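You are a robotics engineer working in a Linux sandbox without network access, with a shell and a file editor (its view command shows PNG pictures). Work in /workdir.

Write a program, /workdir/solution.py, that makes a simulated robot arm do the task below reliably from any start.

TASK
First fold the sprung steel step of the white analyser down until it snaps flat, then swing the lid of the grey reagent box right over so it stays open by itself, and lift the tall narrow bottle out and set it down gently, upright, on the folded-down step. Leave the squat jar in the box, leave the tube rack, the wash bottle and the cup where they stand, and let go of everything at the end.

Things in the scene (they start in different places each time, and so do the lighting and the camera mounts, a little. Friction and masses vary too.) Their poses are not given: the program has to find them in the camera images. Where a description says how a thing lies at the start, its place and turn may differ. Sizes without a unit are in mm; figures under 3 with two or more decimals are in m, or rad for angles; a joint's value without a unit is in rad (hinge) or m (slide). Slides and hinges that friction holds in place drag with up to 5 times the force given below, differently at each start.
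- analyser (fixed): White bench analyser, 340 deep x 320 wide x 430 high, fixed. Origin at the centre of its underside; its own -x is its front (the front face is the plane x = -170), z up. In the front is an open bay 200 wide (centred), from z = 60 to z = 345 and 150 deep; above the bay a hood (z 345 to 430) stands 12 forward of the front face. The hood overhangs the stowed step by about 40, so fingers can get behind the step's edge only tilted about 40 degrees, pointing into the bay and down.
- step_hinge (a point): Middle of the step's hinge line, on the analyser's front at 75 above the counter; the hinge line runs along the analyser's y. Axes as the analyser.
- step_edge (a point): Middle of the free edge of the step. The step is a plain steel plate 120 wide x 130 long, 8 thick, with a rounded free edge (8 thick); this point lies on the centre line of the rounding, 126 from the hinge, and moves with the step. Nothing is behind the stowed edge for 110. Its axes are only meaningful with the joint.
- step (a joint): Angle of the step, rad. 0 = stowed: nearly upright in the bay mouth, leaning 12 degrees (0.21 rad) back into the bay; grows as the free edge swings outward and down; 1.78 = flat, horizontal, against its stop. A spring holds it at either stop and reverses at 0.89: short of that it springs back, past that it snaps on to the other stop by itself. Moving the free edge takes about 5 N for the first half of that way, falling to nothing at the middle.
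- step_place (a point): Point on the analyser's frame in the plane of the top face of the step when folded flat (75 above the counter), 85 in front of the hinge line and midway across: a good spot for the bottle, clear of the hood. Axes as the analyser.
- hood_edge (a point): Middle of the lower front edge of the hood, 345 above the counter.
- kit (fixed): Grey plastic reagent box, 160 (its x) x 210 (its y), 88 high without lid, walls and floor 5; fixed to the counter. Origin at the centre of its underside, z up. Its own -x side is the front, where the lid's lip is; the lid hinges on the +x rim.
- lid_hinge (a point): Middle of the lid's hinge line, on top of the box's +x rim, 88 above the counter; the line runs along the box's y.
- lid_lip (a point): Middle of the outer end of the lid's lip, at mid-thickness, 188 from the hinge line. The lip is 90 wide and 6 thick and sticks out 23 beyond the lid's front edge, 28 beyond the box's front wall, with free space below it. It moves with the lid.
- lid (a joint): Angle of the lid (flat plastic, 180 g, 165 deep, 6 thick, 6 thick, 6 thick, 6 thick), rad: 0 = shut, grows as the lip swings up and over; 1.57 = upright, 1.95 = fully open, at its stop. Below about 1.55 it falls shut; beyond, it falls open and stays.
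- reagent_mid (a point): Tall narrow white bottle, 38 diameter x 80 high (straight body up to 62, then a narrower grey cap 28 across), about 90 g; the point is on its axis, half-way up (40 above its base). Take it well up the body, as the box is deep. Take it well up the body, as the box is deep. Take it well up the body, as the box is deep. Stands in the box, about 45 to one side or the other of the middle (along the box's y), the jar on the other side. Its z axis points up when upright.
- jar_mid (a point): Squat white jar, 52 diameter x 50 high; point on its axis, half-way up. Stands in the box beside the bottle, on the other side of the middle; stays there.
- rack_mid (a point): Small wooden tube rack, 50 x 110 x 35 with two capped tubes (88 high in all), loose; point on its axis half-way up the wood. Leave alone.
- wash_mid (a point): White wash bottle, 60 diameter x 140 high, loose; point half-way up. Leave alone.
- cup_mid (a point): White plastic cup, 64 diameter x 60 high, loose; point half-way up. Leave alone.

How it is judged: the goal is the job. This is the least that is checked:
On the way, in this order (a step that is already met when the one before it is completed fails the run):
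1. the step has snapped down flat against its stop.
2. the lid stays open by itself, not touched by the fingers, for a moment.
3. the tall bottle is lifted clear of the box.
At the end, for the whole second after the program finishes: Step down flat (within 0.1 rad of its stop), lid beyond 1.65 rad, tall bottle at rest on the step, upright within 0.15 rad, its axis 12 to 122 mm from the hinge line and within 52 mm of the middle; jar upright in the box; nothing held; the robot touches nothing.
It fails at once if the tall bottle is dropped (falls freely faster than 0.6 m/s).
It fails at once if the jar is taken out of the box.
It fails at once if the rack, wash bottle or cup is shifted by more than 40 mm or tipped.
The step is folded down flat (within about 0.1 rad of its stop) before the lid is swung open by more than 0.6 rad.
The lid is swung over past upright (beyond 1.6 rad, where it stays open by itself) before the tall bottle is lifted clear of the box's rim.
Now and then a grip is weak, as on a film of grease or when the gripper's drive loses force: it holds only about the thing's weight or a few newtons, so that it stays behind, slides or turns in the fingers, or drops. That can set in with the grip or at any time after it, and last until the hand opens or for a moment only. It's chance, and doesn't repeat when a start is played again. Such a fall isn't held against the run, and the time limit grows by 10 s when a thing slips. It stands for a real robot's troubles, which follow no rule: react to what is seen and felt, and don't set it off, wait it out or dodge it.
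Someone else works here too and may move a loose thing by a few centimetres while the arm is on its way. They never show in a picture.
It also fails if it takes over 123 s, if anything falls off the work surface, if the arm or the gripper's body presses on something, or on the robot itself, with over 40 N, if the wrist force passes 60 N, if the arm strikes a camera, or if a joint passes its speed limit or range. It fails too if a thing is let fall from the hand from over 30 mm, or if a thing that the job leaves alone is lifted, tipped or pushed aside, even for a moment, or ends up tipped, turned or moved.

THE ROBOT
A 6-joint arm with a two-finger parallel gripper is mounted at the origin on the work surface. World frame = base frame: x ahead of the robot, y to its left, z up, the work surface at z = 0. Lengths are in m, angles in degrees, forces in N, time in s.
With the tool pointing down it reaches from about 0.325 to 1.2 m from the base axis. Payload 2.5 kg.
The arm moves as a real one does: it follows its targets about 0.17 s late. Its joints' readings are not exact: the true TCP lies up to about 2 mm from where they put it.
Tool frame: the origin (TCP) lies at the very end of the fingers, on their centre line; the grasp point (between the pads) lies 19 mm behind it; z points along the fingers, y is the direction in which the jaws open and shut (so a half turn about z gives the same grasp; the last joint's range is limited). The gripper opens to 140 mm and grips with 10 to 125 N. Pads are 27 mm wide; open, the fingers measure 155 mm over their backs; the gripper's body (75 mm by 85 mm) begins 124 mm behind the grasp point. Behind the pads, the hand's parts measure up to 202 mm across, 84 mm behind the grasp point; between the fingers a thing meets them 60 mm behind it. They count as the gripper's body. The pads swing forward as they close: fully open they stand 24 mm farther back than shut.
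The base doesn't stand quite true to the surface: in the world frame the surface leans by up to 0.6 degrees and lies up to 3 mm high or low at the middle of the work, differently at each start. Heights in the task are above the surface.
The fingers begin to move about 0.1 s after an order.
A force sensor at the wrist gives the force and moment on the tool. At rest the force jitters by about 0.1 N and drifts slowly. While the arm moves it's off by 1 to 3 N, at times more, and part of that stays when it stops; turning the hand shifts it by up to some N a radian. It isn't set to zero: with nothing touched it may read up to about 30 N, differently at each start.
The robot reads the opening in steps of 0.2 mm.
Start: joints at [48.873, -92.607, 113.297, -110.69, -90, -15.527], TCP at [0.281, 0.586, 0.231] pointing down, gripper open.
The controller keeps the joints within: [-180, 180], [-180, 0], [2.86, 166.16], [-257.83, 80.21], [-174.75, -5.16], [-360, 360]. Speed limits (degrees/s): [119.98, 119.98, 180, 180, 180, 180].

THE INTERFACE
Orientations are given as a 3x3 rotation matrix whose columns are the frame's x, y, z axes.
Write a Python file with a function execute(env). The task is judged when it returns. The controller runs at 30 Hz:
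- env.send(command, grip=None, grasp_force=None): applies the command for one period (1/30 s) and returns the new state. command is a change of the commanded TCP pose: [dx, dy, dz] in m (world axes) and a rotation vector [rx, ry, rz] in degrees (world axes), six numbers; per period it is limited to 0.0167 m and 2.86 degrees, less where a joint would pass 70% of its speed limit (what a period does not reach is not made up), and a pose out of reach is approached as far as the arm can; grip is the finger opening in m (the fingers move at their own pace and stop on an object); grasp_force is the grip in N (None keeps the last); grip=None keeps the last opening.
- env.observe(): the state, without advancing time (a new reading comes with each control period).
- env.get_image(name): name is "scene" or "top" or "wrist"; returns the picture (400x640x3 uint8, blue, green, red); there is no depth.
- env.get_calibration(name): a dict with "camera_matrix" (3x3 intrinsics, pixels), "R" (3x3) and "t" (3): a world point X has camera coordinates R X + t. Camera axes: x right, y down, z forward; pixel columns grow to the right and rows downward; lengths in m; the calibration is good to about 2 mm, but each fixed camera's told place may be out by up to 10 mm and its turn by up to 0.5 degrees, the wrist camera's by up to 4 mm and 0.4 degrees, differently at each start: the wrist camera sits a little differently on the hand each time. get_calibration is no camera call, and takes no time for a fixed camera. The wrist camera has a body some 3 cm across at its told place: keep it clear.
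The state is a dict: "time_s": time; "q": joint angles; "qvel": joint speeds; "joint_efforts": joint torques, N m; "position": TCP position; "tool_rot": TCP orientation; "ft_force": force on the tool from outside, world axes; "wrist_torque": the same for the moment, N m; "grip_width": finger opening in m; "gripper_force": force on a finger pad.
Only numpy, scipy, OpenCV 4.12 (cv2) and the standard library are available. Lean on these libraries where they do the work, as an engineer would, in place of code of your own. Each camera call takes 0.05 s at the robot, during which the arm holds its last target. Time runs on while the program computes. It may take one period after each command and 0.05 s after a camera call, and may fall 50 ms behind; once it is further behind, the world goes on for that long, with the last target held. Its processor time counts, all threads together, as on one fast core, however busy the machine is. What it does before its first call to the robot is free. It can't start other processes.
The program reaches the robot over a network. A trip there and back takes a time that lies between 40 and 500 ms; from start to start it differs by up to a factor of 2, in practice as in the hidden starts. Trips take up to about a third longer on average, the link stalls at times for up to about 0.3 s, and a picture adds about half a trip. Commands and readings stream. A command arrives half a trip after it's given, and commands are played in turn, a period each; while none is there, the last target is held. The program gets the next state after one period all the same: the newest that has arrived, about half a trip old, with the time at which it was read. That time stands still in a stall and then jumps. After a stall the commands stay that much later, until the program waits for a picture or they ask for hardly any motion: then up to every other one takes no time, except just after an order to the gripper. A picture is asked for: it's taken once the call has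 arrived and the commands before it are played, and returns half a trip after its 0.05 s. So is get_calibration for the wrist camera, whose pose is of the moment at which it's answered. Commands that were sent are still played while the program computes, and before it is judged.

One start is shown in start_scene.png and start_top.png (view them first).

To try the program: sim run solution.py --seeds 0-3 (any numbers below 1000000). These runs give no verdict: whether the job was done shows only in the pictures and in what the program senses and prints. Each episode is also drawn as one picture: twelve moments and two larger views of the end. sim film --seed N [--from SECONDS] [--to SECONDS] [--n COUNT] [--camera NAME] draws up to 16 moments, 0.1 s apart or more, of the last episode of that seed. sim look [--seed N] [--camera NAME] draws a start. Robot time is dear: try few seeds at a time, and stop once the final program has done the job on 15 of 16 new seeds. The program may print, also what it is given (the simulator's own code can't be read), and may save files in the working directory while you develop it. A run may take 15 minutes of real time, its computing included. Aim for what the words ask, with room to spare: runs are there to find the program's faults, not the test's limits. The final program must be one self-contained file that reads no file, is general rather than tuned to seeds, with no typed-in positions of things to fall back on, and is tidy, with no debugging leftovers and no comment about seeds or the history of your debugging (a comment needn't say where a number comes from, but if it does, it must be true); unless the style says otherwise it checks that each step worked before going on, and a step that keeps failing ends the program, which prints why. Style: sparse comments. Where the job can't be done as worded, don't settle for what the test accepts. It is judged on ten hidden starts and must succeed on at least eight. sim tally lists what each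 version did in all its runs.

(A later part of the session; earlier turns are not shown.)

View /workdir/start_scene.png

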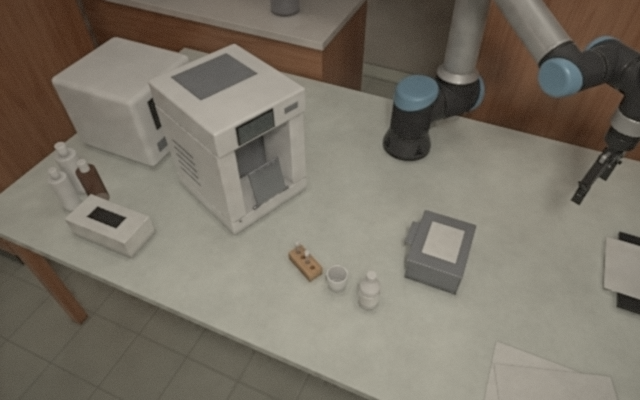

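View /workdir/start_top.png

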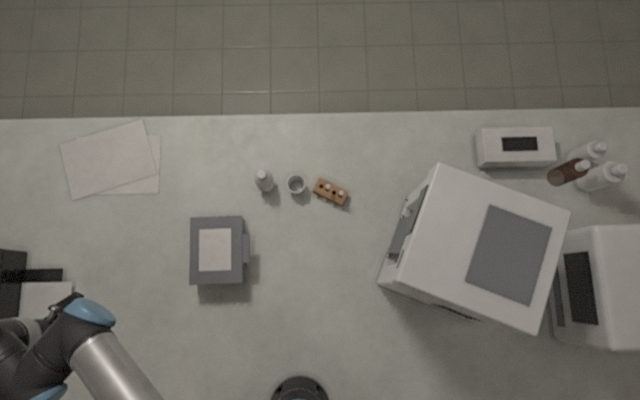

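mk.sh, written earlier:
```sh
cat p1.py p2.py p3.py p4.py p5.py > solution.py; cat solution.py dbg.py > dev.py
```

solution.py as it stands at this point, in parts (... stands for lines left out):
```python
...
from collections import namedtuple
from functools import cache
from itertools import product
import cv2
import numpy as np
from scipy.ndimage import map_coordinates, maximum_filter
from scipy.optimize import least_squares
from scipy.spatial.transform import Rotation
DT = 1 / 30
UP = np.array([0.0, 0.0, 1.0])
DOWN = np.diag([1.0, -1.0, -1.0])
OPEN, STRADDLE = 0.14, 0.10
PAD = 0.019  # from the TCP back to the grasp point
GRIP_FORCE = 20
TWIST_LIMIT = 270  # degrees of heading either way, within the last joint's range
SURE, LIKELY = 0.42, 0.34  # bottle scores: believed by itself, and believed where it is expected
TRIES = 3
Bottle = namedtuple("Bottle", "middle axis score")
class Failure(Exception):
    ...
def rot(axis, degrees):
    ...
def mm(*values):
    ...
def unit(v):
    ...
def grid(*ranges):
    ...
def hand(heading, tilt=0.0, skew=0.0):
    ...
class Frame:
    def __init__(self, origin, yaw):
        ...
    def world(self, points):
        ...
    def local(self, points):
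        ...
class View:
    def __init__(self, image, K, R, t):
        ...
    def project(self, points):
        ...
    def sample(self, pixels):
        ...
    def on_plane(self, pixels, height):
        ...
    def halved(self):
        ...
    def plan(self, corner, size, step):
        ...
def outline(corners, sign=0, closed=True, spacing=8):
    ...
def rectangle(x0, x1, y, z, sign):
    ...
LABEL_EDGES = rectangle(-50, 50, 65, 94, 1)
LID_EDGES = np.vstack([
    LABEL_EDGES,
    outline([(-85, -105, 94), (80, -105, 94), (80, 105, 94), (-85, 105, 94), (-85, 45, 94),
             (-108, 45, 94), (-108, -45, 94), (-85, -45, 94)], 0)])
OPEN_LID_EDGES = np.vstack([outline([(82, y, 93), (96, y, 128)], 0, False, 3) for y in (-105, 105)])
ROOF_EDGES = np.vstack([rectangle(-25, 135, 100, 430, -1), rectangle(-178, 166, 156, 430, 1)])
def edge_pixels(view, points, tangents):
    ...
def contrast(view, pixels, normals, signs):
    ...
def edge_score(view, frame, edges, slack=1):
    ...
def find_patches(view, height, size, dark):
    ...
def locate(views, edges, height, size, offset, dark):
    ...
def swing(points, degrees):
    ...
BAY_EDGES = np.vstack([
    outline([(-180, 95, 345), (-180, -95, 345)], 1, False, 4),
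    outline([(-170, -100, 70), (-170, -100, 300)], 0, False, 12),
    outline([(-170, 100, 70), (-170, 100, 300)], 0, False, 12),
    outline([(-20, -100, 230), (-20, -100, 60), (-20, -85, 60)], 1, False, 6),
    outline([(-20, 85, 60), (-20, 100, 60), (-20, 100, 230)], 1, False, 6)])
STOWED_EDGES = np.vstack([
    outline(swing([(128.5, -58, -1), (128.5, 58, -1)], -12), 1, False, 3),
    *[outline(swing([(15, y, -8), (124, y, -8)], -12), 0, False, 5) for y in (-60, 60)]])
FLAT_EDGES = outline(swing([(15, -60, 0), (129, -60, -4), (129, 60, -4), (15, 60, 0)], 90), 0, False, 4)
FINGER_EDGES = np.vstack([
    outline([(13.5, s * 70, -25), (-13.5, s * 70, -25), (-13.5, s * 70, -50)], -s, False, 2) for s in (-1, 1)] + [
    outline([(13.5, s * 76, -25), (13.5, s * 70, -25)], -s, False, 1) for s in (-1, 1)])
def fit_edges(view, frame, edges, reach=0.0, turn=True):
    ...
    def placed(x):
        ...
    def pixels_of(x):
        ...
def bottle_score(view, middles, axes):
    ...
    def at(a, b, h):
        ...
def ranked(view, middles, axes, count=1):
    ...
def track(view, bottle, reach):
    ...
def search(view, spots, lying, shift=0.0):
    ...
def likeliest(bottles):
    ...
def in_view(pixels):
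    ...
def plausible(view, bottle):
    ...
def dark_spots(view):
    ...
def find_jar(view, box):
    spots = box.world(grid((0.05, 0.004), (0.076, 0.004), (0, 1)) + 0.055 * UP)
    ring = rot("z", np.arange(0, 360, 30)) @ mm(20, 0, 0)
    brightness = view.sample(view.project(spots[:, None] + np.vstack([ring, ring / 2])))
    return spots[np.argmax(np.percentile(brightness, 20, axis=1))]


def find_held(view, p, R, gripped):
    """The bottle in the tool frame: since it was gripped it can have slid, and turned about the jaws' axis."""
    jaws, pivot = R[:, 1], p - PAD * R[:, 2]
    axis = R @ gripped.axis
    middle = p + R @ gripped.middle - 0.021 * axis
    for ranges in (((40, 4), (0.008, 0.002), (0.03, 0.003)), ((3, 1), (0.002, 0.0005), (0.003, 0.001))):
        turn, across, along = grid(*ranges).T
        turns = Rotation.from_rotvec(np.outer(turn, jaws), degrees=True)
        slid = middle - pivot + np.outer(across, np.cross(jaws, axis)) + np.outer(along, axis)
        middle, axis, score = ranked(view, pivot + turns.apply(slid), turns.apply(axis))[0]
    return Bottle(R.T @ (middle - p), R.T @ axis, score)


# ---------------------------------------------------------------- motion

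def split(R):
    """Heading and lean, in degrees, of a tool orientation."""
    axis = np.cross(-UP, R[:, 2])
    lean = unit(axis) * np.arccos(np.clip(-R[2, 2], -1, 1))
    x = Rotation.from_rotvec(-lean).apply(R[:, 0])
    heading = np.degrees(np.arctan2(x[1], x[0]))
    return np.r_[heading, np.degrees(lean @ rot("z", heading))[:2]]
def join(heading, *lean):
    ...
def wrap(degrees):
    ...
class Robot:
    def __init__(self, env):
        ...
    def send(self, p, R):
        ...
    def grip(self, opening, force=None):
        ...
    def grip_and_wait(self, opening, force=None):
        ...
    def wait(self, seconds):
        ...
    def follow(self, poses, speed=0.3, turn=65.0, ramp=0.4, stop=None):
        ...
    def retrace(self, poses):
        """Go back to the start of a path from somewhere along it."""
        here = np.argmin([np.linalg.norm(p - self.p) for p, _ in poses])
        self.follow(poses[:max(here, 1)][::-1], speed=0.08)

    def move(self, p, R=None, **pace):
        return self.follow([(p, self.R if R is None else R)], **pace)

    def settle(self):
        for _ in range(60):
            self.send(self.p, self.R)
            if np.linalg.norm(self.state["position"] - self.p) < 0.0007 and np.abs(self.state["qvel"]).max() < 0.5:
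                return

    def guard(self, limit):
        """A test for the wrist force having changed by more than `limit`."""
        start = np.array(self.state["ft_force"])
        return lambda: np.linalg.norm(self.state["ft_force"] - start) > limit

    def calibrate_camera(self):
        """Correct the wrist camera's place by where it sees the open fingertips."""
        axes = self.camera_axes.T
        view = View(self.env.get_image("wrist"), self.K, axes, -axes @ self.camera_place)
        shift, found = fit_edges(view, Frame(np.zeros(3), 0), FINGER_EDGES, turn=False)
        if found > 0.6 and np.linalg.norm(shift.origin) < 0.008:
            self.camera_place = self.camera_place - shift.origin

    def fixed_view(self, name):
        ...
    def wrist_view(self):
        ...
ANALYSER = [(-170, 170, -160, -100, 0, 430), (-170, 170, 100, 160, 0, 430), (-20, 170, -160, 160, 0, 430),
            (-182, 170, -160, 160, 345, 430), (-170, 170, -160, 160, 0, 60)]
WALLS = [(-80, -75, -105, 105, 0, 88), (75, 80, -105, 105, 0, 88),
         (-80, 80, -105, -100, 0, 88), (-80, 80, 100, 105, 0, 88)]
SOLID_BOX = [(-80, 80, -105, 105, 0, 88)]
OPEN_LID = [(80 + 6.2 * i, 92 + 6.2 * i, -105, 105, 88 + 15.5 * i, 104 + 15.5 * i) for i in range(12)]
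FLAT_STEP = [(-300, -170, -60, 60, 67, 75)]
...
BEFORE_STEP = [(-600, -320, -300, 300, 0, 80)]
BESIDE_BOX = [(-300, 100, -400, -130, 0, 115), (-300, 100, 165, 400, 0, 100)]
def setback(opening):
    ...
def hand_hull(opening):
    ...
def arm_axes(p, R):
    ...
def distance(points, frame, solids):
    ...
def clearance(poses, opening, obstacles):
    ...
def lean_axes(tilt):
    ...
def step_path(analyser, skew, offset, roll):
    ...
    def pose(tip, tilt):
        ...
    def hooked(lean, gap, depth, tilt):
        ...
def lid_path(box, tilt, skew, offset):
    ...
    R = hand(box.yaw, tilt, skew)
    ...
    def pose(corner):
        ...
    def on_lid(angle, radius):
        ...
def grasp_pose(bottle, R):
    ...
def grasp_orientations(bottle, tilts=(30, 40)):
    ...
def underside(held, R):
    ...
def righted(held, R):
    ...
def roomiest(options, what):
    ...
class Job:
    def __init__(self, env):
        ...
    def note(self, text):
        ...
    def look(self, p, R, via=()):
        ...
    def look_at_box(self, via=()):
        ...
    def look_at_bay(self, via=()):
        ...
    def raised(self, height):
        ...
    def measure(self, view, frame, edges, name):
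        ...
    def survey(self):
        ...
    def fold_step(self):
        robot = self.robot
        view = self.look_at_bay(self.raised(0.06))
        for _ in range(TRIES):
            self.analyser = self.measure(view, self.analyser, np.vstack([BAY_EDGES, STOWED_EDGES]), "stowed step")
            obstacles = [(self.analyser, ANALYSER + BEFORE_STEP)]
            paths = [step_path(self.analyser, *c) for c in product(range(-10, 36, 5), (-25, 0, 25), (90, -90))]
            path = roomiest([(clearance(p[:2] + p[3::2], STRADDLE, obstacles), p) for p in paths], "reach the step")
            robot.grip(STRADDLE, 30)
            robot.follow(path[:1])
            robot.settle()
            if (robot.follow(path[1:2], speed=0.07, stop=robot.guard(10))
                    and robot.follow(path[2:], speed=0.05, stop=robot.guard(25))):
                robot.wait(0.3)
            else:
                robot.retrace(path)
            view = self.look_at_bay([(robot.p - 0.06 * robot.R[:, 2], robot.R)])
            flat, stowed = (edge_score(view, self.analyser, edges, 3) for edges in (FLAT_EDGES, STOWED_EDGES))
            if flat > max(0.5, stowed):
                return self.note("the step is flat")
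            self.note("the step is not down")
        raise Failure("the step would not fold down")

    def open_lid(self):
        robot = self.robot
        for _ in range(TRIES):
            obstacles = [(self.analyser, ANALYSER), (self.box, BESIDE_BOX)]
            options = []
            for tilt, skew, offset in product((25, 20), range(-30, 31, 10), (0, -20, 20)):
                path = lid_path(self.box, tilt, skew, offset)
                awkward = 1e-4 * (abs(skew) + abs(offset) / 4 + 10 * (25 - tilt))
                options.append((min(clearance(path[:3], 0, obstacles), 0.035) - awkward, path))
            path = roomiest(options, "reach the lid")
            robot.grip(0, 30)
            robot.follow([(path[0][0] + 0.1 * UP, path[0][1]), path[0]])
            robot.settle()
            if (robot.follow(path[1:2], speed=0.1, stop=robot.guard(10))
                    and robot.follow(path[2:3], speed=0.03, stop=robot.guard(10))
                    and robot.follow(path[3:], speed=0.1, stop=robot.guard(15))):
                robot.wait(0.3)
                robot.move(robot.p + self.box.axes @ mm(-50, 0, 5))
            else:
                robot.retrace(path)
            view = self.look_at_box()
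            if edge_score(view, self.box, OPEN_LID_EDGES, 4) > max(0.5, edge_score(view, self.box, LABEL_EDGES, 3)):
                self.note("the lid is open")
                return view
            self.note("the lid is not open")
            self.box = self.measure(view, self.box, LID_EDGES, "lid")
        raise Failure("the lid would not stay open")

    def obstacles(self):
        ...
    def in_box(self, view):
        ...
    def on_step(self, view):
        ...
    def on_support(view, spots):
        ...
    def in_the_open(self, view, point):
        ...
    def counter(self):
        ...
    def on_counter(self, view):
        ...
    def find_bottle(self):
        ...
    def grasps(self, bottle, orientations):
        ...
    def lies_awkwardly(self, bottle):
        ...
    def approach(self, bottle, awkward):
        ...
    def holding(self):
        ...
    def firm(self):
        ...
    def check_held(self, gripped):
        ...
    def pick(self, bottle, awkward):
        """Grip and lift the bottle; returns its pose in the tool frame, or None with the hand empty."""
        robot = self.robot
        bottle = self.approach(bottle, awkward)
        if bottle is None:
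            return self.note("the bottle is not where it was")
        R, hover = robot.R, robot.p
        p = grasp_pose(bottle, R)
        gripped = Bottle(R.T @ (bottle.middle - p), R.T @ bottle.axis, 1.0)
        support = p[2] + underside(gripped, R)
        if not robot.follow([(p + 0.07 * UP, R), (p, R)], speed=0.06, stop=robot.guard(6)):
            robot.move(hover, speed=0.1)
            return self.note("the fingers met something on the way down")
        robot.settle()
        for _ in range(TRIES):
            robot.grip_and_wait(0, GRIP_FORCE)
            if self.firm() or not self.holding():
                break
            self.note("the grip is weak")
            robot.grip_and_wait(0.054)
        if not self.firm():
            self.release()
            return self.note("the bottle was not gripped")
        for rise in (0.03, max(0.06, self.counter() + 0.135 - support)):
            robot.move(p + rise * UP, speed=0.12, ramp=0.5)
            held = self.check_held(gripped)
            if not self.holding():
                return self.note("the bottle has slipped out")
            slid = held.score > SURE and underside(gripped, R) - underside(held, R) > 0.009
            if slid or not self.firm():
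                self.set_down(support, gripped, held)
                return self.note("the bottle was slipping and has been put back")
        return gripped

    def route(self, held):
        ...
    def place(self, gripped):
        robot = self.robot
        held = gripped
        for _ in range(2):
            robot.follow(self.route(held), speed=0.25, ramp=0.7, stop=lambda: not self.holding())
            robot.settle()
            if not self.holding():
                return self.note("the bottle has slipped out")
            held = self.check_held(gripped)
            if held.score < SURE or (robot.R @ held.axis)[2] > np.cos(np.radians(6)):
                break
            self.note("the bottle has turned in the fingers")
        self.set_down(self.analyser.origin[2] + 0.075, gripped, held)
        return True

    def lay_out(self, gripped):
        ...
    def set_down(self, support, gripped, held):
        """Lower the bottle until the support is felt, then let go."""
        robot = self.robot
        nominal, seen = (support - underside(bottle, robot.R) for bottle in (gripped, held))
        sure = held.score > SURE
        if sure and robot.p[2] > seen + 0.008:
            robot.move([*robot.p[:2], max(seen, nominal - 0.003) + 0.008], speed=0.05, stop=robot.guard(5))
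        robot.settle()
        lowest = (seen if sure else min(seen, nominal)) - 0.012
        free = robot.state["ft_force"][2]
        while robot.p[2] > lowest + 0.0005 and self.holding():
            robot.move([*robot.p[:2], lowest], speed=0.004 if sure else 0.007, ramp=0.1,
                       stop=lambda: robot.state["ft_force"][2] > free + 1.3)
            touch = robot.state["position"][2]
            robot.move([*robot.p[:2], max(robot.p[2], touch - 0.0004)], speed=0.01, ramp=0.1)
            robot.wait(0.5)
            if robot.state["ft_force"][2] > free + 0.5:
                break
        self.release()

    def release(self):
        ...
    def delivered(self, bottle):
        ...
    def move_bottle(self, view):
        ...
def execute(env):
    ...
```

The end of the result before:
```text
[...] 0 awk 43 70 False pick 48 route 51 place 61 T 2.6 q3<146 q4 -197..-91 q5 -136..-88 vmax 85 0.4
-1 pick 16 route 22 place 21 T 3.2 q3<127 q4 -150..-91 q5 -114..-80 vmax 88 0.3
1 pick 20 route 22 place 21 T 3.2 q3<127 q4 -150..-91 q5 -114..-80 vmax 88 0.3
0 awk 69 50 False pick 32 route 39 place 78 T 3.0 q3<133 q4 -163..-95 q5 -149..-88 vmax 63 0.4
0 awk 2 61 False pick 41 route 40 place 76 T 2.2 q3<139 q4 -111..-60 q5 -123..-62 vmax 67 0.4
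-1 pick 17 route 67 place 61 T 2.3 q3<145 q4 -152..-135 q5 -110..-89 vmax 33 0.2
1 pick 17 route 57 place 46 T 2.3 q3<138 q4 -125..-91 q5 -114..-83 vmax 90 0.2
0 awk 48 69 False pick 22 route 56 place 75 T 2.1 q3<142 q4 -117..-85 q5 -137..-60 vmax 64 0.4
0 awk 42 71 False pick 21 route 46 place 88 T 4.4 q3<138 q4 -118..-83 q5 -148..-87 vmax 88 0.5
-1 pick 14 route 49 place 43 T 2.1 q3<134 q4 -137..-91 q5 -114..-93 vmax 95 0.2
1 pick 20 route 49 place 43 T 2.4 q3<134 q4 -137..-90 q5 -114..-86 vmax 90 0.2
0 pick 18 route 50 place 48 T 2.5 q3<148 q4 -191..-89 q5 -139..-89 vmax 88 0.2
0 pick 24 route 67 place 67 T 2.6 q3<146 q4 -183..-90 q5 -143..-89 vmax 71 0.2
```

```bash
cd /workdir; python3 - <<'E'
s=open('p3.py').read()
a=s.index("    def settle"); b=s.index("    def guard")
s=s[:a]+'''    def settle(self):
        """Wait for the arm to arrive, and make up any motion that the controller cut short."""
        for _ in range(50):
            self.send(self.p, self.R)
            p, R = np.array(self.state["position"]), np.array(self.state["tool_rot"])
            off = np.linalg.norm(p - self.p) + 0.1 * Rotation.from_matrix(R @ self.R.T).magnitude()
            if off < 0.0008 and np.abs(self.state["qvel"]).max() < 0.5:
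                return
        if off > 0.004:
            goal, self.p, self.R = (self.p, self.R), p, R
            self.heading += wrap(split(R)[0] - self.heading)
            self.follow([goal], speed=0.05, turn=20, stop=self.guard(10))
            self.wait(0.8)

'''+s[b:]
open('p3.py','w').write(s)
E
sed -i 's/speed=0.25, ramp=0.7, stop/speed=0.25, turn=55, ramp=0.7, stop/' p5.py; sh mk.sh; mkdir -p drops; mv d/r* drops/
(cat solution.py; echo "FR=[4]"; cat drop.py dbg.py) > devdrop.py; sim run devdrop.py --seeds 8-10
```

```text
seed 8: ran (100.61 s, 3.45 s of it while the program computed)
  peaks (forces smoothed over 0.04 s; joint_speed as a share of its limit): {'wrist_N': 22.68, 'joint_speed': 0.46}
  printed:
     19.9 s  the step is flat
     32.0 s  the lid is open
    test drop at waypoint 4
     45.0 s  the bottle has slipped out
    found Bottle(middle=array([ 0.5439, -0.0556,  0.0182]), axis=array([ 0.3256, -0.9455,  0.    ]), score=np.float64(0.45176375008949937)) 48.6333
     74.9 s  the fallen bottle has been turned round
     97.7 s  the bottle stands on the step
    log r55_823
seed 9: ran (122.88 s, 3.74 s of it while the program computed)
  peaks (forces smoothed over 0.04 s; joint_speed as a share of its limit): {'wrist_N': 41.48, 'joint_speed': 0.45}
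  printed:
     19.0 s  the step is flat
     31.0 s  the lid is open
    test drop at waypoint 4
     43.2 s  the bottle has slipped out
    found Bottle(middle=array([ 0.5321, -0.061 ,  0.0179]), axis=array([-0.1132, -0.9936,  0.    ]), score=np.float64(0.4735894821017146)) 46.6
     83.6 s  the fallen bottle has been turned round
    100.2 s  the bottle was slipping and has been put back
    120.6 s  the bottle stands on the step
    log r59_980
seed 10: ran (116.82 s, 2.92 s of it while the program computed)
  peaks (forces smoothed over 0.04 s; joint_speed as a share of its limit): {'wrist_N': 22.67, 'joint_speed': 0.44}
  printed:
     20.6 s  the step is flat
     32.8 s  the lid is open
    test drop at waypoint 4
     46.1 s  the bottle has slipped out
    found Bottle(middle=array([ 0.4326, -0.0488,  0.0202]), axis=array([-0.9976,  0.0698,  0.    ]), score=np.float64(0.5152698729829296)) 50.4
     76.8 s  the fallen bottle has been turned round
     95.1 s  the bottle was slipping and has been put back
    113.2 s  the bottle was slipping and has been put back
    Stopped: there is no time left for another try
    log r50_958
seed 8 drawn, picture: /workdir/pics/film_30_8.png
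seed 9 drawn, picture: /workdir/pics/film_30_9.png
seed 10 drawn, picture: /workdir/pics/film_30_10.png
3 run
```

```bash
cd /workdir; cat > t9.py <<'E'
exec(open('solution.py').read())
import pickle,sys
np.set_printoptions(precision=1,suppress=True)
rows=[]
for f in sys.argv[1:]:
    L=pickle.load(open(f'd/{f}.pkl','rb')); r=[]
    for w in L['views'][8:]:
        im=cv2.convertScaleAbs(w[0][130:330,270:430],alpha=1.4); cv2.putText(im,'%.0f z%.0f'%(w[4]['time_s'],w[4]['position'][2]*1e3),(2,14),0,.5,(0,255,0),1); r.append(im)
    r+=[r[0]*0]*12; rows.append(np.hstack(r[:12]))
    if f==sys.argv[2]:
      f0=L['states'][0][2]['ft_force']
      for i,(p,R,s) in enumerate(L['states']):
        if i%12==0 and 47<s['time_s']<104: print(round(s['time_s'],1),s['position']*1e3,round(p[2]*1e3,1),s['ft_force']-f0,round(s['grip_width']*1e3,1),round(s['gripper_force'],1))
cv2.imwrite('m0.png',np.vstack(rows))
E
python3 t9.py r55_823 r59_980 r50_958
```

View /workdir/m0.png

```text
47.8 [557.2 -81.2 259.5] 258.7 [-1.6  0.2 -0.2] 139.9 0.0
48.2 [556.8 -81.  257.8] 246.1 [-1.6  0.8  0.2] 69.8 0.0
48.6 [553.5 -79.5 245. ] 231.6 [-0.9  0.5  0.4] 66.0 0.0
49.0 [549.8 -77.7 230.6] 217.1 [-0.3  0.  -0.3] 66.0 0.0
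49.4 [546.  -75.9 216. ] 202.6 [-2.   1.4  0.3] 66.0 0.0
49.8 [542.2 -74.2 201.5] 188.1 [ 0.   0.4 -0.4] 66.0 0.0
50.2 [538.4 -72.4 186.9] 173.6 [ 0.2  0.7 -0.1] 66.0 0.0
50.6 [534.6 -70.6 172.4] 150.4 [ 0.7  0.3 -0.2] 66.0 0.0
51.0 [532.2 -69.3 141.8] 90.3 [1.2 0.2 1. ] 66.0 0.0
51.4 [531.  -69.   91.6] 90.2 [ 0.3  0.5 -0.5] 66.0 0.0
52.3 [531.2 -69.   90.2] 87.1 [-0.   0.1 -0.2] 66.0 0.0
52.7 [531.1 -69.5  84.8] 64.9 [-0.  -0.   0.1] 66.0 0.0
53.1 [530.7 -70.   63.2] 41.4 [-0.   0.7  0.1] 66.0 0.0
53.5 [530.7 -70.   39.7] 18.1 [ 0.1  0.5 -1.1] 66.0 0.0
53.9 [530.7 -70.   17. ] 10.2 [-0.5 -0.3 -0.2] 66.0 0.0
54.4 [530.7 -70.   10.3] 10.2 [-0.1  0.3 -0.1] 66.0 0.0
54.8 [530.9 -70.   10.3] 10.2 [-0.1  0.4  2.1] 36.6 21.2
55.2 [530.9 -70.1  10.4] 12.6 [-0.1  0.4  1.9] 36.6 21.2
55.6 [530.5 -69.9  15. ] 38.8 [-0.1  0.2 -1.5] 36.6 21.0
56.0 [530.8 -70.   38.3] 40.2 [ 0.   0.3 -0.2] 36.6 21.0
56.8 [530.7 -70.   40.2] 41.6 [ 0.1  0.2 -0.9] 36.6 21.0
57.2 [530.5 -70.   43.6] 77.1 [ 0.2  0.5 -1.7] 36.6 21.0
57.6 [530.8 -70.   80.5] 123.7 [ 0.3  0.1 -1.4] 36.6 21.0
58.0 [530.8 -70.  126.3] 145.2 [-0.5  0.3 -0.3] 36.6 21.0
58.4 [530.7 -70.  144.7] 145.2 [ 0.3  0.5 -0.8] 36.6 21.0
59.5 [530.6 -69.9 145.1] 145.2 [ 0.   0.1 -1. ] 36.6 21.0
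60.0 [527.1 -41.5 145. ] 145.2 [ 0.4 -0.4 -1. ] 36.6 21.0
60.4 [521.1   4.8 145.1] 145.2 [ 0.3  0.1 -1.1] 36.6 21.0
61.2 [520.5   7.9 145.1] 145.0 [ 0.  -0.3 -0.9] 36.6 21.0
61.6 [520.6   7.9 144.6] 142.3 [-0.  -0.2 -0.9] 36.6 21.0
62.0 [520.5   7.9 142. ] 139.5 [-0.4 -0.1 -0.7] 36.6 21.0
62.4 [520.5   7.9 139.2] 136.7 [-0.  -0.2 -1.1] 36.6 21.0
62.8 [520.5   7.8 136.4] 133.9 [ 0.   0.  -0.8] 36.6 21.0
63.2 [520.5   7.9 133.6] 131.1 [ 0.1 -0.2 -0.8] 36.6 21.0
63.6 [520.5   7.9 130.9] 128.3 [-0.1 -0.2 -0.8] 36.6 21.0
64.0 [520.5   7.9 128.1] 125.5 [-0.1 -0.2 -1. ] 36.6 21.0
64.4 [520.5   7.9 125.3] 122.7 [ 0.1 -0.3 -0.9] 36.6 21.0
64.8 [520.5   7.9 122.5] 119.9 [-0.1 -0.3 -0.9] 36.6 21.0
65.2 [520.6   7.9 119.7] 117.1 [-0.  -0.4 -0.9] 36.6 21.0
65.6 [520.5   7.9 116.9] 114.3 [-0.  -0.1 -0.9] 36.6 21.0
66.0 [520.5   7.9 114.1] 111.5 [-0.1 -0.  -1.1] 36.6 21.0
66.4 [520.5   7.9 111.3] 108.7 [-0.2 -0.5 -0.9] 36.6 21.0
66.8 [520.6   7.9 108.5] 105.9 [-0.  -0.2 -0.9] 36.6 21.0
67.2 [520.5   7.9 105.7] 103.1 [-0.  -0.2 -0.9] 36.6 21.0
67.6 [520.5   7.9 102.9] 100.3 [ 0.1 -0.2 -0.8] 36.6 21.0
68.0 [520.5   7.9 100.1] 97.5 [-0.4 -0.2 -0.8] 36.6 21.0
68.4 [520.5   7.9  97.3] 94.7 [ 0.1 -0.3 -0.7] 36.6 21.0
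68.8 [520.6   7.9  94.5] 92.0 [ 0.1 -0.4 -1.1] 36.6 21.0
69.2 [520.5   7.9  91.7] 89.2 [-0.1 -0.5 -1. ] 36.6 21.0
69.6 [520.5   7.9  88.9] 86.4 [ 0.2 -0.2 -0.7] 36.6 21.0
70.0 [520.5   7.9  86.1] 83.6 [-0.2 -0.3 -0.7] 36.6 21.0
70.4 [520.5   7.9  83.3] 80.8 [-0.1 -0.4 -1. ] 36.6 21.0
70.8 [520.5   7.8  80.6] 78.0 [-0.  -0.2 -0.8] 36.6 21.0
71.2 [520.5   7.9  77.8] 75.2 [-0.2 -0.5 -0.8] 36.6 21.0
71.6 [520.5   7.9  74.9] 72.4 [-0.3 -0.2 -1. ] 36.6 21.0
72.0 [520.5   7.9  72.2] 69.6 [-0.1 -0.1 -1.2] 36.6 21.0
72.4 [520.6   7.9  69.4] 66.8 [-0.2 -0.2 -0.8] 36.6 21.0
72.8 [520.5   7.9  66.6] 64.0 [-0.  -0.3 -1. ] 36.6 21.0
73.2 [520.5   7.9  63.8] 61.2 [-0.1 -0.2 -0.9] 36.6 21.0
73.6 [520.5   7.9  61. ] 58.4 [-0.4 -0.4 -0.8] 36.6 21.0
74.0 [520.5   7.9  58.2] 55.6 [-0.  -0.2 -1. ] 36.6 21.0
74.4 [520.5   7.9  55.4] 52.8 [-0.1 -0.1 -0.9] 36.6 21.0
74.8 [520.5   7.9  52.6] 50.0 [-0.2 -0.1 -0.9] 36.6 21.0
75.2 [520.6   7.9  49.8] 47.2 [-0.  -0.3 -1. ] 36.6 21.0
75.6 [520.5   7.9  47. ] 44.4 [-0.2 -0.2 -0.8] 36.6 21.0
76.0 [520.5   7.9  44.2] 41.6 [-0.1 -0.3 -0.6] 36.6 21.0
76.4 [520.5   7.9  41.4] 38.8 [-0.1 -0.2 -1. ] 36.6 21.0
76.8 [520.5   7.9  38.6] 36.0 [-0.2  0.  -0.8] 36.6 21.0
77.2 [520.5   7.9  35.8] 33.2 [-0.2 -0.3 -0.7] 36.6 21.0
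77.6 [520.5   7.9  33. ] 30.4 [-0.2 -0.1 -0.5] 36.6 21.0
78.0 [520.5   7.9  30.2] 27.7 [-0.2 -0.5 -0.9] 36.6 21.0
78.4 [520.5   7.9  27.5] 24.9 [-0.1 -0.1 -0.8] 36.6 21.0
78.8 [520.5   7.9  24.7] 22.1 [-0.1 -0.2 -0.6] 36.6 21.0
79.2 [520.5   7.9  21.9] 19.3 [-0.5 -0.  -1.1] 36.6 21.0
79.6 [520.5   7.9  19.1] 16.5 [-0.1 -0.3 -0.8] 36.6 21.0
80.0 [520.5   7.9  16.3] 13.7 [-0.2 -0.2 -0.8] 36.6 21.0
80.4 [520.5   7.9  13.5] 10.9 [-0.2 -0.2 -0.9] 36.6 21.0
80.8 [520.5   7.9  10.7] 8.1 [-0.2 -0.2 -0.8] 36.6 21.0
81.2 [522.2   7.2   9.5] 9.6 [-7.9  1.6 41.3] 36.6 24.1
81.6 [521.3   7.7  10. ] 9.6 [ 1.3 -0.3  5.5] 36.6 21.5
82.0 [521.1   7.7  10. ] 9.6 [ 1.  -0.3  4.4] 36.6 21.4
82.4 [520.5   7.8   9.7] 9.6 [-0.2 -0.1 -0.4] 57.9 0.0
82.8 [520.5   7.9  10. ] 33.3 [-0.2 -0.4 -0.6] 57.9 0.0
83.2 [521.    8.4  37. ] 80.4 [ 0.3  0.3 -0.6] 57.9 0.0
83.6 [523.   10.8  83.5] 104.0 [-0.1 -0.3  0.7] 57.9 0.0
84.1 [523.7  12.  103.7] 100.3 [ 0.   0.3 -0.3] 66.0 0.0
84.5 [522.9  12.4  98.6] 92.9 [0.5 0.4 0.1] 66.0 0.0
84.9 [522.8  13.2  91.1] 91.0 [-1.4 -0.9 -1.1] 66.0 0.0
85.3 [524.1  12.7  91. ] 91.0 [-0.1 -0.2 -0.2] 66.0 0.0
86.2 [524.2  12.7  91. ] 83.2 [-0.2 -0.3 -0.2] 66.0 0.0
86.6 [525.7  12.7  81.2] 59.9 [-0.1  0.   0.4] 66.0 0.0
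87.0 [526.2  12.7  58.3] 36.4 [-0.2 -0.3  0.5] 66.0 0.0
87.4 [526.2  12.7  34.7] 14.1 [-0.3  0.1  0.4] 66.0 0.0
87.8 [526.1  12.8  14. ] 11.0 [-0.1 -0.4 -0.8] 66.0 0.0
88.2 [526.2  12.8  11. ] 11.0 [-0.3 -0.4 -0.1] 66.0 0.0
88.6 [526.3  12.7  11.1] 11.0 [-0.4 -0.   1.8] 36.6 22.2
89.0 [526.3  12.7  11.1] 14.8 [-0.4  0.   1.7] 36.6 22.2
89.4 [526.   12.8  17.7] 40.3 [-0.1 -0.8 -1.5] 36.6 22.1
89.8 [526.2  12.7  39.7] 41.0 [-0.1 -0.2 -0.9] 36.6 22.1
90.7 [526.1  12.7  41. ] 38.6 [-0.2 -0.3 -0.7] 36.6 22.1
91.1 [526.2  12.7  37.2] 30.7 [-0.6  0.  -0.9] 36.6 22.1
91.5 [526.1  12.8  30.8] 30.7 [-0.3 -0.3 -0.8] 36.6 22.1
91.9 [526.1  12.8  30.6] 29.3 [-0.2 -0.3 -0.8] 36.6 22.1
92.3 [526.1  12.8  29.1] 27.7 [-0.2 -0.3 -0.9] 36.6 22.1
92.7 [526.1  12.8  27.6] 26.1 [-0.2 -0.2 -0.6] 36.6 22.1
93.1 [526.1  12.8  26. ] 24.5 [-0.2 -0.4 -0.7] 36.6 22.1
93.5 [526.1  12.8  24.4] 22.9 [-0.4 -0.2 -0.7] 36.6 22.1
93.9 [526.1  12.7  22.8] 21.3 [-0.2 -0.2 -0.8] 36.6 22.1
94.3 [526.1  12.8  21.2] 19.8 [-0.1 -0.4 -0.9] 36.6 22.1
94.7 [526.1  12.7  19.6] 18.2 [-0.2 -0.3 -0.8] 36.6 22.1
95.1 [526.1  12.8  18. ] 16.6 [-0.2 -0.4 -0.9] 36.6 22.1
95.5 [526.1  12.8  16.4] 15.0 [-0.1 -0.3 -0.9] 36.6 22.1
95.9 [526.1  12.8  14.9] 13.4 [-0.3 -0.5 -0.5] 36.6 22.1
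96.3 [526.1  12.7  13.3] 11.8 [-0.3 -0.3 -0.4] 36.6 22.1
96.7 [526.1  12.8  11.7] 10.9 [-0.3 -0.1 -0.9] 36.6 22.1
97.1 [526.2  12.8  11.3] 11.6 [-0.2 -0.1 -0.8] 36.6 22.1
97.5 [526.1  12.8  11.6] 11.1 [-0.3 -0.2 -0.8] 36.6 22.1
97.9 [526.2  12.7  11.1] 11.2 [-0.9 -0.3  3.7] 36.6 22.3
98.3 [526.1  12.7  11.2] 11.2 [-0.1 -0.3 -0.6] 36.6 22.1
98.7 [526.1  12.8  11.2] 11.2 [-0.1 -0.4 -0. ] 56.1 0.0
99.1 [526.2  12.7  11.2] 11.7 [-0.1 -0.2 -0.1] 57.9 0.0
99.5 [526.1  12.8  13.4] 45.9 [-0.4 -0.3 -0.8] 57.9 0.0
99.9 [524.7  10.5  49.3] 91.5 [-0.3 -0.4 -1. ] 57.9 0.0
100.3 [521.3   5.7  93.1] 103.5 [-0.8  0.2  0.7] 57.9 0.0
100.7 [520.3   4.7 103.4] 103.5 [-0.4 -0.6 -0.2] 57.9 0.0
101.5 [520.4   4.9 103.3] 91.9 [-0.8 -0.4 -0.1] 66.0 0.0
101.9 [526.4  11.9  92.4] 91.0 [ 0.1 -0.1 -0.5] 66.0 0.0
102.8 [527.2  12.7  91. ] 89.0 [-0.3 -0.2 -0.1] 66.0 0.0
103.2 [527.1  12.5  87.2] 67.6 [-0.1 -0.5  0.3] 66.0 0.0
103.6 [526.6  12.3  65.9] 44.2 [-0.  -0.  -0.4] 66.0 0.0
104.0 [526.6  12.3  42.5] 20.8 [-0.4 -0.5  0.2] 66.0 0.0
```

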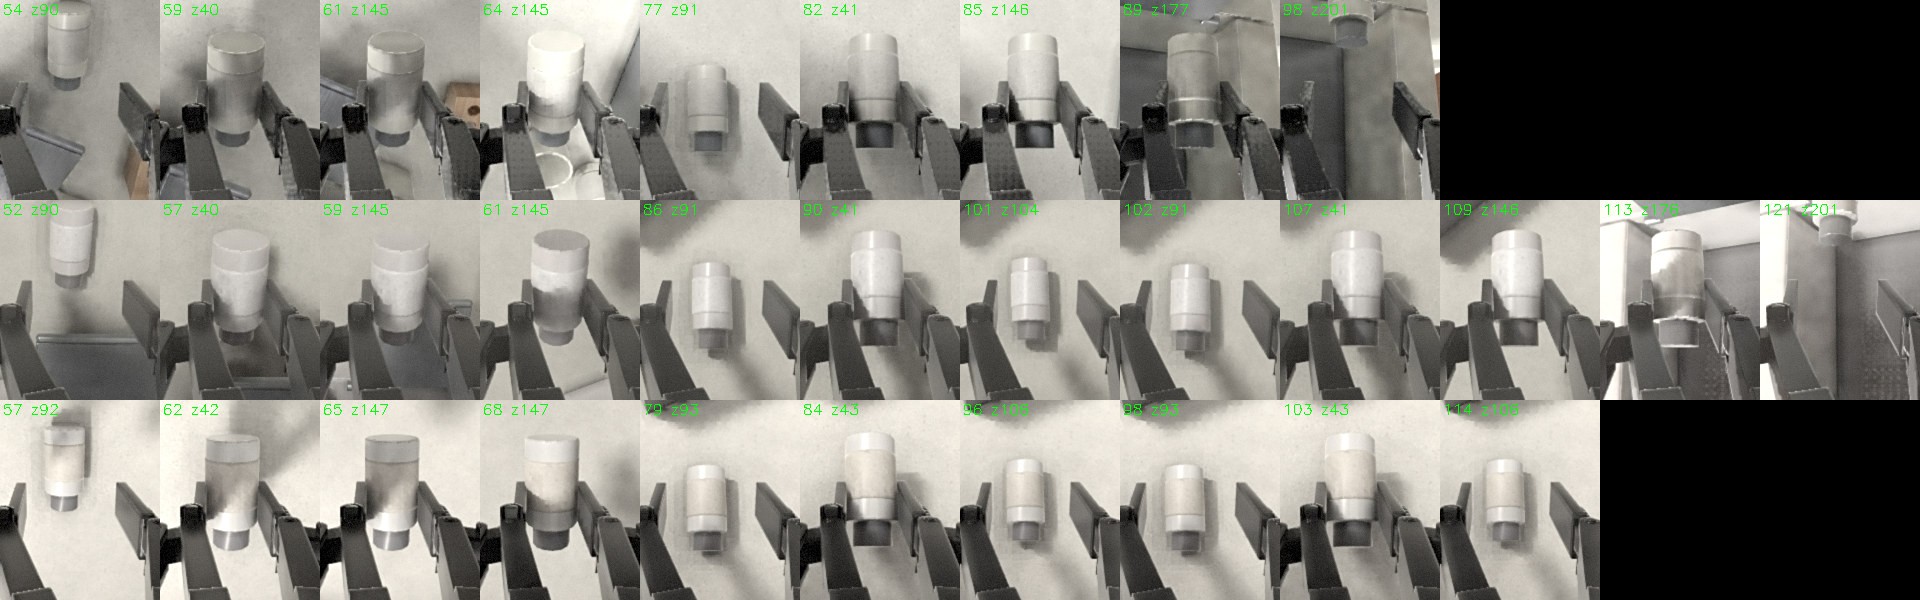

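```bash
cd /workdir; python3 - <<'E'
s=open('p2b.py').read()
a=s.index("def find_held")
s=s[:a]+'''def find_held(view, p, R, gripped):
    """The bottle in the tool frame: since it was gripped it can have slid, and turned about the jaws' axis."""
    jaws, pivot = R[:, 1], p - PAD * R[:, 2]

    def best(middle, axis, *ranges):
        turn, across, along = grid(*ranges).T
        turns = Rotation.from_rotvec(np.outer(turn, jaws), degrees=True)
        slid = middle - pivot + np.outer(across, np.cross(jaws, axis)) + np.outer(along, axis)
        return ranked(view, pivot + turns.apply(slid), turns.apply(axis))[0]

    middle, axis = p + R @ gripped.middle, R @ gripped.axis
    unmoved = best(middle, axis, (2, 1), (0.004, 0.0005), (0.004, 0.001))
    moved = best(middle - 0.021 * axis, axis, (40, 4), (0.008, 0.002), (0.03, 0.003))
    moved = best(moved.middle, moved.axis, (3, 1), (0.002, 0.0005), (0.003, 0.001))
    middle, axis, score = moved if moved.score > unmoved.score + 0.05 else unmoved
    return Bottle(R.T @ (middle - p), R.T @ axis, score)
'''
open('p2b.py','w').write(s)
s=open('p5.py').read()
a=s.index("        sure = held.score > SURE"); b=s.index("            touch =")
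s=s[:a]+'''        highest, lowest = (seen + 0.007, seen - 0.012) if held.score > LIKELY else (nominal + 0.04, nominal - 0.008)
        if robot.p[2] > highest:
            robot.move([*robot.p[:2], highest + 0.03 * (robot.p[2] > highest + 0.06)], speed=0.12)
            robot.move([*robot.p[:2], highest], speed=0.05, stop=robot.guard(5))
        robot.settle()
        free = robot.state["ft_force"][2]
        while robot.p[2] > lowest + 0.0005 and self.holding():
            robot.move([*robot.p[:2], lowest], speed=0.0035, ramp=0.1,
                       stop=lambda: robot.state["ft_force"][2] > free + 1.3 or not self.holding())
'''+s[b:]
s=s.replace('''        if robot.p[2] > highest:
            robot.move([*robot.p[:2], highest + 0.03 * (robot.p[2] > highest + 0.06)], speed=0.12)
''','''        if robot.p[2] > highest + 0.07:
            robot.move([*robot.p[:2], highest + 0.04], speed=0.12)
        if robot.p[2] > highest:
''')
s=s.replace("slid = held.score > SURE and","slid = held.score > LIKELY and").replace("if held.score < SURE or (robot.R","if held.score < SURE or (robot.R")
open('p5.py','w').write(s)
E
sh mk.sh; cat > t10.py <<'E'
exec(open('solution.py').read())
import pickle,sys,glob
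np.set_printoptions(precision=1,suppress=True)
for fn in sys.argv[1:]:
    L=pickle.load(open(fn,'rb')); g=None; print(fn)
    for w in L['views']:
        s=w[4]; R=s['tool_rot']
        if not .02<s['grip_width']<.045: g=None; continue
        if g is None:
            lying=s['position'][2]<.05; ax=unit(-R[:,0]*[1,1,0]) if lying else UP
            g=Bottle(R.T@(-.006*ax-(.008 if lying else PAD)*R[:,2]),R.T@ax,1)
        h=find_held(View(*w[:4]),s['position'],R,g)
        print('  ',round(s['time_s']),lying,(h.middle-g.middle)*1e3,round(np.degrees(np.arccos(min(1,h.axis@g.axis)))),round(h.score,2),round((underside(g,R)-underside(h,R))*1e3,1))
E
python3 t10.py d/r* old/r58_731.pkl old/r45* old/r48* old/r53* old/r55_770*
```

```text
d/r50_958.pkl
   41 False [-1.4  0.  -0.5] 1 0.6 -0.7
   43 False [-1.9 -0.   3.1] 0 0.56 2.0
   62 True [0.  0.  0.5] 0 0.45 0.5
   65 True [-1.5  0.   3.4] 2 0.46 4.7
   68 True [0.  0.  0.5] 0 0.47 0.5
   84 True [-0.5  0.   3.8] 2 0.43 4.9
   103 True [-0.8  0.   3.9] 1 0.42 4.5
d/r55_823.pkl
   40 False [-1.1  0.   5.1] 2 0.59 4.8
   43 False [0.1 0.  1.1] 1 0.59 1.3
   59 True [-0.3  0.   2.7] 0 0.39 2.5
   61 True [-0.9  0.   2.8] 2 0.41 3.8
   64 True [0.4 0.  1.4] 0 0.42 1.5
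   82 True [-1.2  0.   2.9] 2 0.4 4.5
   85 True [-1.4  0.   3.3] 2 0.5 5.0
   89 True [-0.9  0.   0.2] 2 0.51 -0.0
d/r59_980.pkl
   39 False [-1.1  0.   5.1] 2 0.54 4.8
   41 False [-1.7  0.   5.3] 1 0.58 4.4
   57 True [-0.9  0.   2.8] 2 0.41 3.8
   59 True [ 0.4 -0.   1.4] 0 0.37 1.5
   61 True [-2.3  0.  10.9] 3 0.4 12.0
   90 True [-1.4  0.   3.3] 2 0.41 5.0
   107 True [-0.5  0.   3.8] 2 0.38 4.9
   109 True [-1.4  0.   3.3] 2 0.51 5.0
   113 True [-0.4 -0.  -0.7] 2 0.55 -0.4
old/r58_731.pkl
   37 True [ -1.8  -0.  -10. ] 28 0.28 6.8
   38 True [ 4.3 -0.  -3.9] 27 0.28 14.4
   40 True [2.2 0.  6.5] 29 0.3 23.8
   45 True [-1.8 -0.  12.8] 41 0.33 32.4
old/r45_766.pkl
   39 False [-0.5  0.   0.2] 0 0.5 0.0
   41 False [0. 0. 0.] 0 0.58 -0.0
   45 False [ 0.5 -0.  -1.3] 0 0.47 -1.0
old/r48_727.pkl
   39 False [-0.8  0.   2.6] 1 0.57 2.4
   41 False [-0.4  0.   2.4] 1 0.59 2.3
   45 False [-0.1  0.   1.2] 1 0.61 1.3
old/r53_955.pkl
   39 False [-0.6 -0.  -0.8] 2 0.71 -0.4
   41 False [-0.1 -0.  -1. ] 2 0.68 -0.3
   45 False [1.8 0.  3.5] 1 0.48 4.3
old/r55_770.pkl
   42 False [ 0. -0. -0.] 0 0.6 0.0
   44 False [-0.  -0.   1.1] 0 0.58 1.0
   49 False [-0.1 -0.   2.2] 0 0.59 2.0
```

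```bash
cd /workdir; python3 - <<'E'
s=open('p5.py').read()
s=s.replace('''        highest, lowest = (seen + 0.007, seen - 0.012) if held.score > LIKELY else (nominal + 0.04, nominal - 0.008)
''','''        if held.score > LIKELY:
            highest, lowest = max(seen, nominal) + 0.006, max(seen - 0.018, nominal - 0.01)
        else:
            highest, lowest = nominal + 0.04, nominal - 0.01
''')
open('p5.py','w').write(s)
E
sh mk.sh; mv d/r* drops/
cat > miss.py <<'E'

_sp, _lp, _M = step_path, lid_path, dict(s=0, l=0)
_note = Job.note
def _note2(self, t):
    _note(self, t)
    if 'step is not' in t: _M['s'] = 1
    if 'lid is not' in t: _M['l'] = 1
Job.note = _note2
def step_path(a, *c):
    p = _sp(a, *c); return p if _M['s'] else p[:4] + [(p[3][0] + .05 * UP - .03 * a.axes[:, 0], p[3][1])] * 4
def lid_path(b, *c):
    return _lp(b if _M['l'] else Frame(b.world(mm(-24, 0, 0)), b.yaw), *c)
E
for c in "10 4" "11 0" "12 8"; do set -- $c; (cat solution.py; echo "FR=[$2]"; cat drop.py dbg.py) > devdrop$1.py; sim run devdrop$1.py --seeds $1; done; cat solution.py miss.py dbg.py > devmiss.py; sim run devmiss.py --seeds 13
```

```text
seed 10: ran (100.6 s, 3.14 s of it while the program computed)
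  peaks (forces smoothed over 0.04 s; joint_speed as a share of its limit): {'wrist_N': 20.2, 'joint_speed': 0.44}
  printed:
     20.6 s  the step is flat
     32.9 s  the lid is open
    test drop at waypoint 4
     46.2 s  the bottle has slipped out
    found Bottle(middle=array([ 0.4327, -0.0485,  0.0202]), axis=array([-0.9976,  0.0698,  0.    ]), score=np.float64(0.5181277927343084)) 50.5417
     76.4 s  the fallen bottle has been turned round
     98.1 s  the bottle stands on the step
    log r50_958
seed 10 drawn, picture: /workdir/pics/film_31_10.png
1 run
seed 11: ran (130.02 s, 5.3 s of it while the program computed)
  peaks (forces smoothed over 0.04 s; joint_speed as a share of its limit): {'wrist_N': 34.61, 'joint_speed': 0.41}
  printed:
     21.3 s  the step is flat
     33.9 s  the lid is open
    test drop at waypoint 0
     47.3 s  the bottle has slipped out
    found Bottle(middle=array([0.5376, 0.3003, 0.0185]), axis=array([-0.2164,  0.9763,  0.    ]), score=np.float64(0.7143407925722307)) 50.325
     75.2 s  the fallen bottle has been turned round
     81.2 s  the grip is weak
    found Bottle(middle=array([ 0.7224, -0.0231,  0.0361]), axis=array([0., 0., 1.]), score=np.float64(0.40855213057178524)) 126.4167
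    Stopped: there is no time left for another try
    log r54_754
seed 11 drawn, picture: /workdir/pics/film_32_11.png
1 run
seed 12: ran (106.69 s, 9.31 s of it while the program computed)
  peaks (forces smoothed over 0.04 s; joint_speed as a share of its limit): {'wrist_N': 7.28, 'joint_speed': 0.45}
  printed:
     20.8 s  the step is flat
     33.3 s  the lid is open
    test drop at waypoint 8
     49.0 s  the bottle has slipped out
    found Bottle(middle=array([0.7153, 0.0007, 0.0396]), axis=array([0., 0., 1.]), score=np.float64(0.42855500772181737)) 56.025
     59.8 s  the bottle is not where it was
    found Bottle(middle=array([0.7155, 0.0006, 0.0396]), axis=array([0., 0., 1.]), score=np.float64(0.4268068412192167)) 66.9833
     70.7 s  the bottle is not where it was
    found Bottle(middle=array([0.7154, 0.0006, 0.0396]), axis=array([0., 0., 1.]), score=np.float64(0.42736562921432064)) 77.925
     81.7 s  the bottle is not where it was
    found Bottle(middle=array([0.7154, 0.0006, 0.0396]), axis=array([0., 0., 1.]), score=np.float64(0.4240633460959826)) 88.7833
     92.5 s  the bottle is not where it was
    found Bottle(middle=array([0.7154, 0.0007, 0.0396]), axis=array([0., 0., 1.]), score=np.float64(0.42603249326411474)) 99.6083
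    103.4 s  the bottle is not where it was
    Stopped: the bottle could not be stood on the step
    log r48_751
seed 12 drawn, picture: /workdir/pics/film_33_12.png
1 run
seed 13: ran (93.4 s, 1.22 s of it while the program computed)
  peaks (forces smoothed over 0.04 s; joint_speed as a share of its limit): {'wrist_N': 6.51, 'joint_speed': 0.51}
  printed:
     18.3 s  the step is not down
     30.5 s  the step is flat
     42.5 s  the lid is not open
     53.7 s  the lid is open
     59.9 s  the grip is weak
     91.1 s  the bottle stands on the step
    log r50_718
seed 13 drawn, picture: /workdir/pics/film_34_13.png
1 run
```

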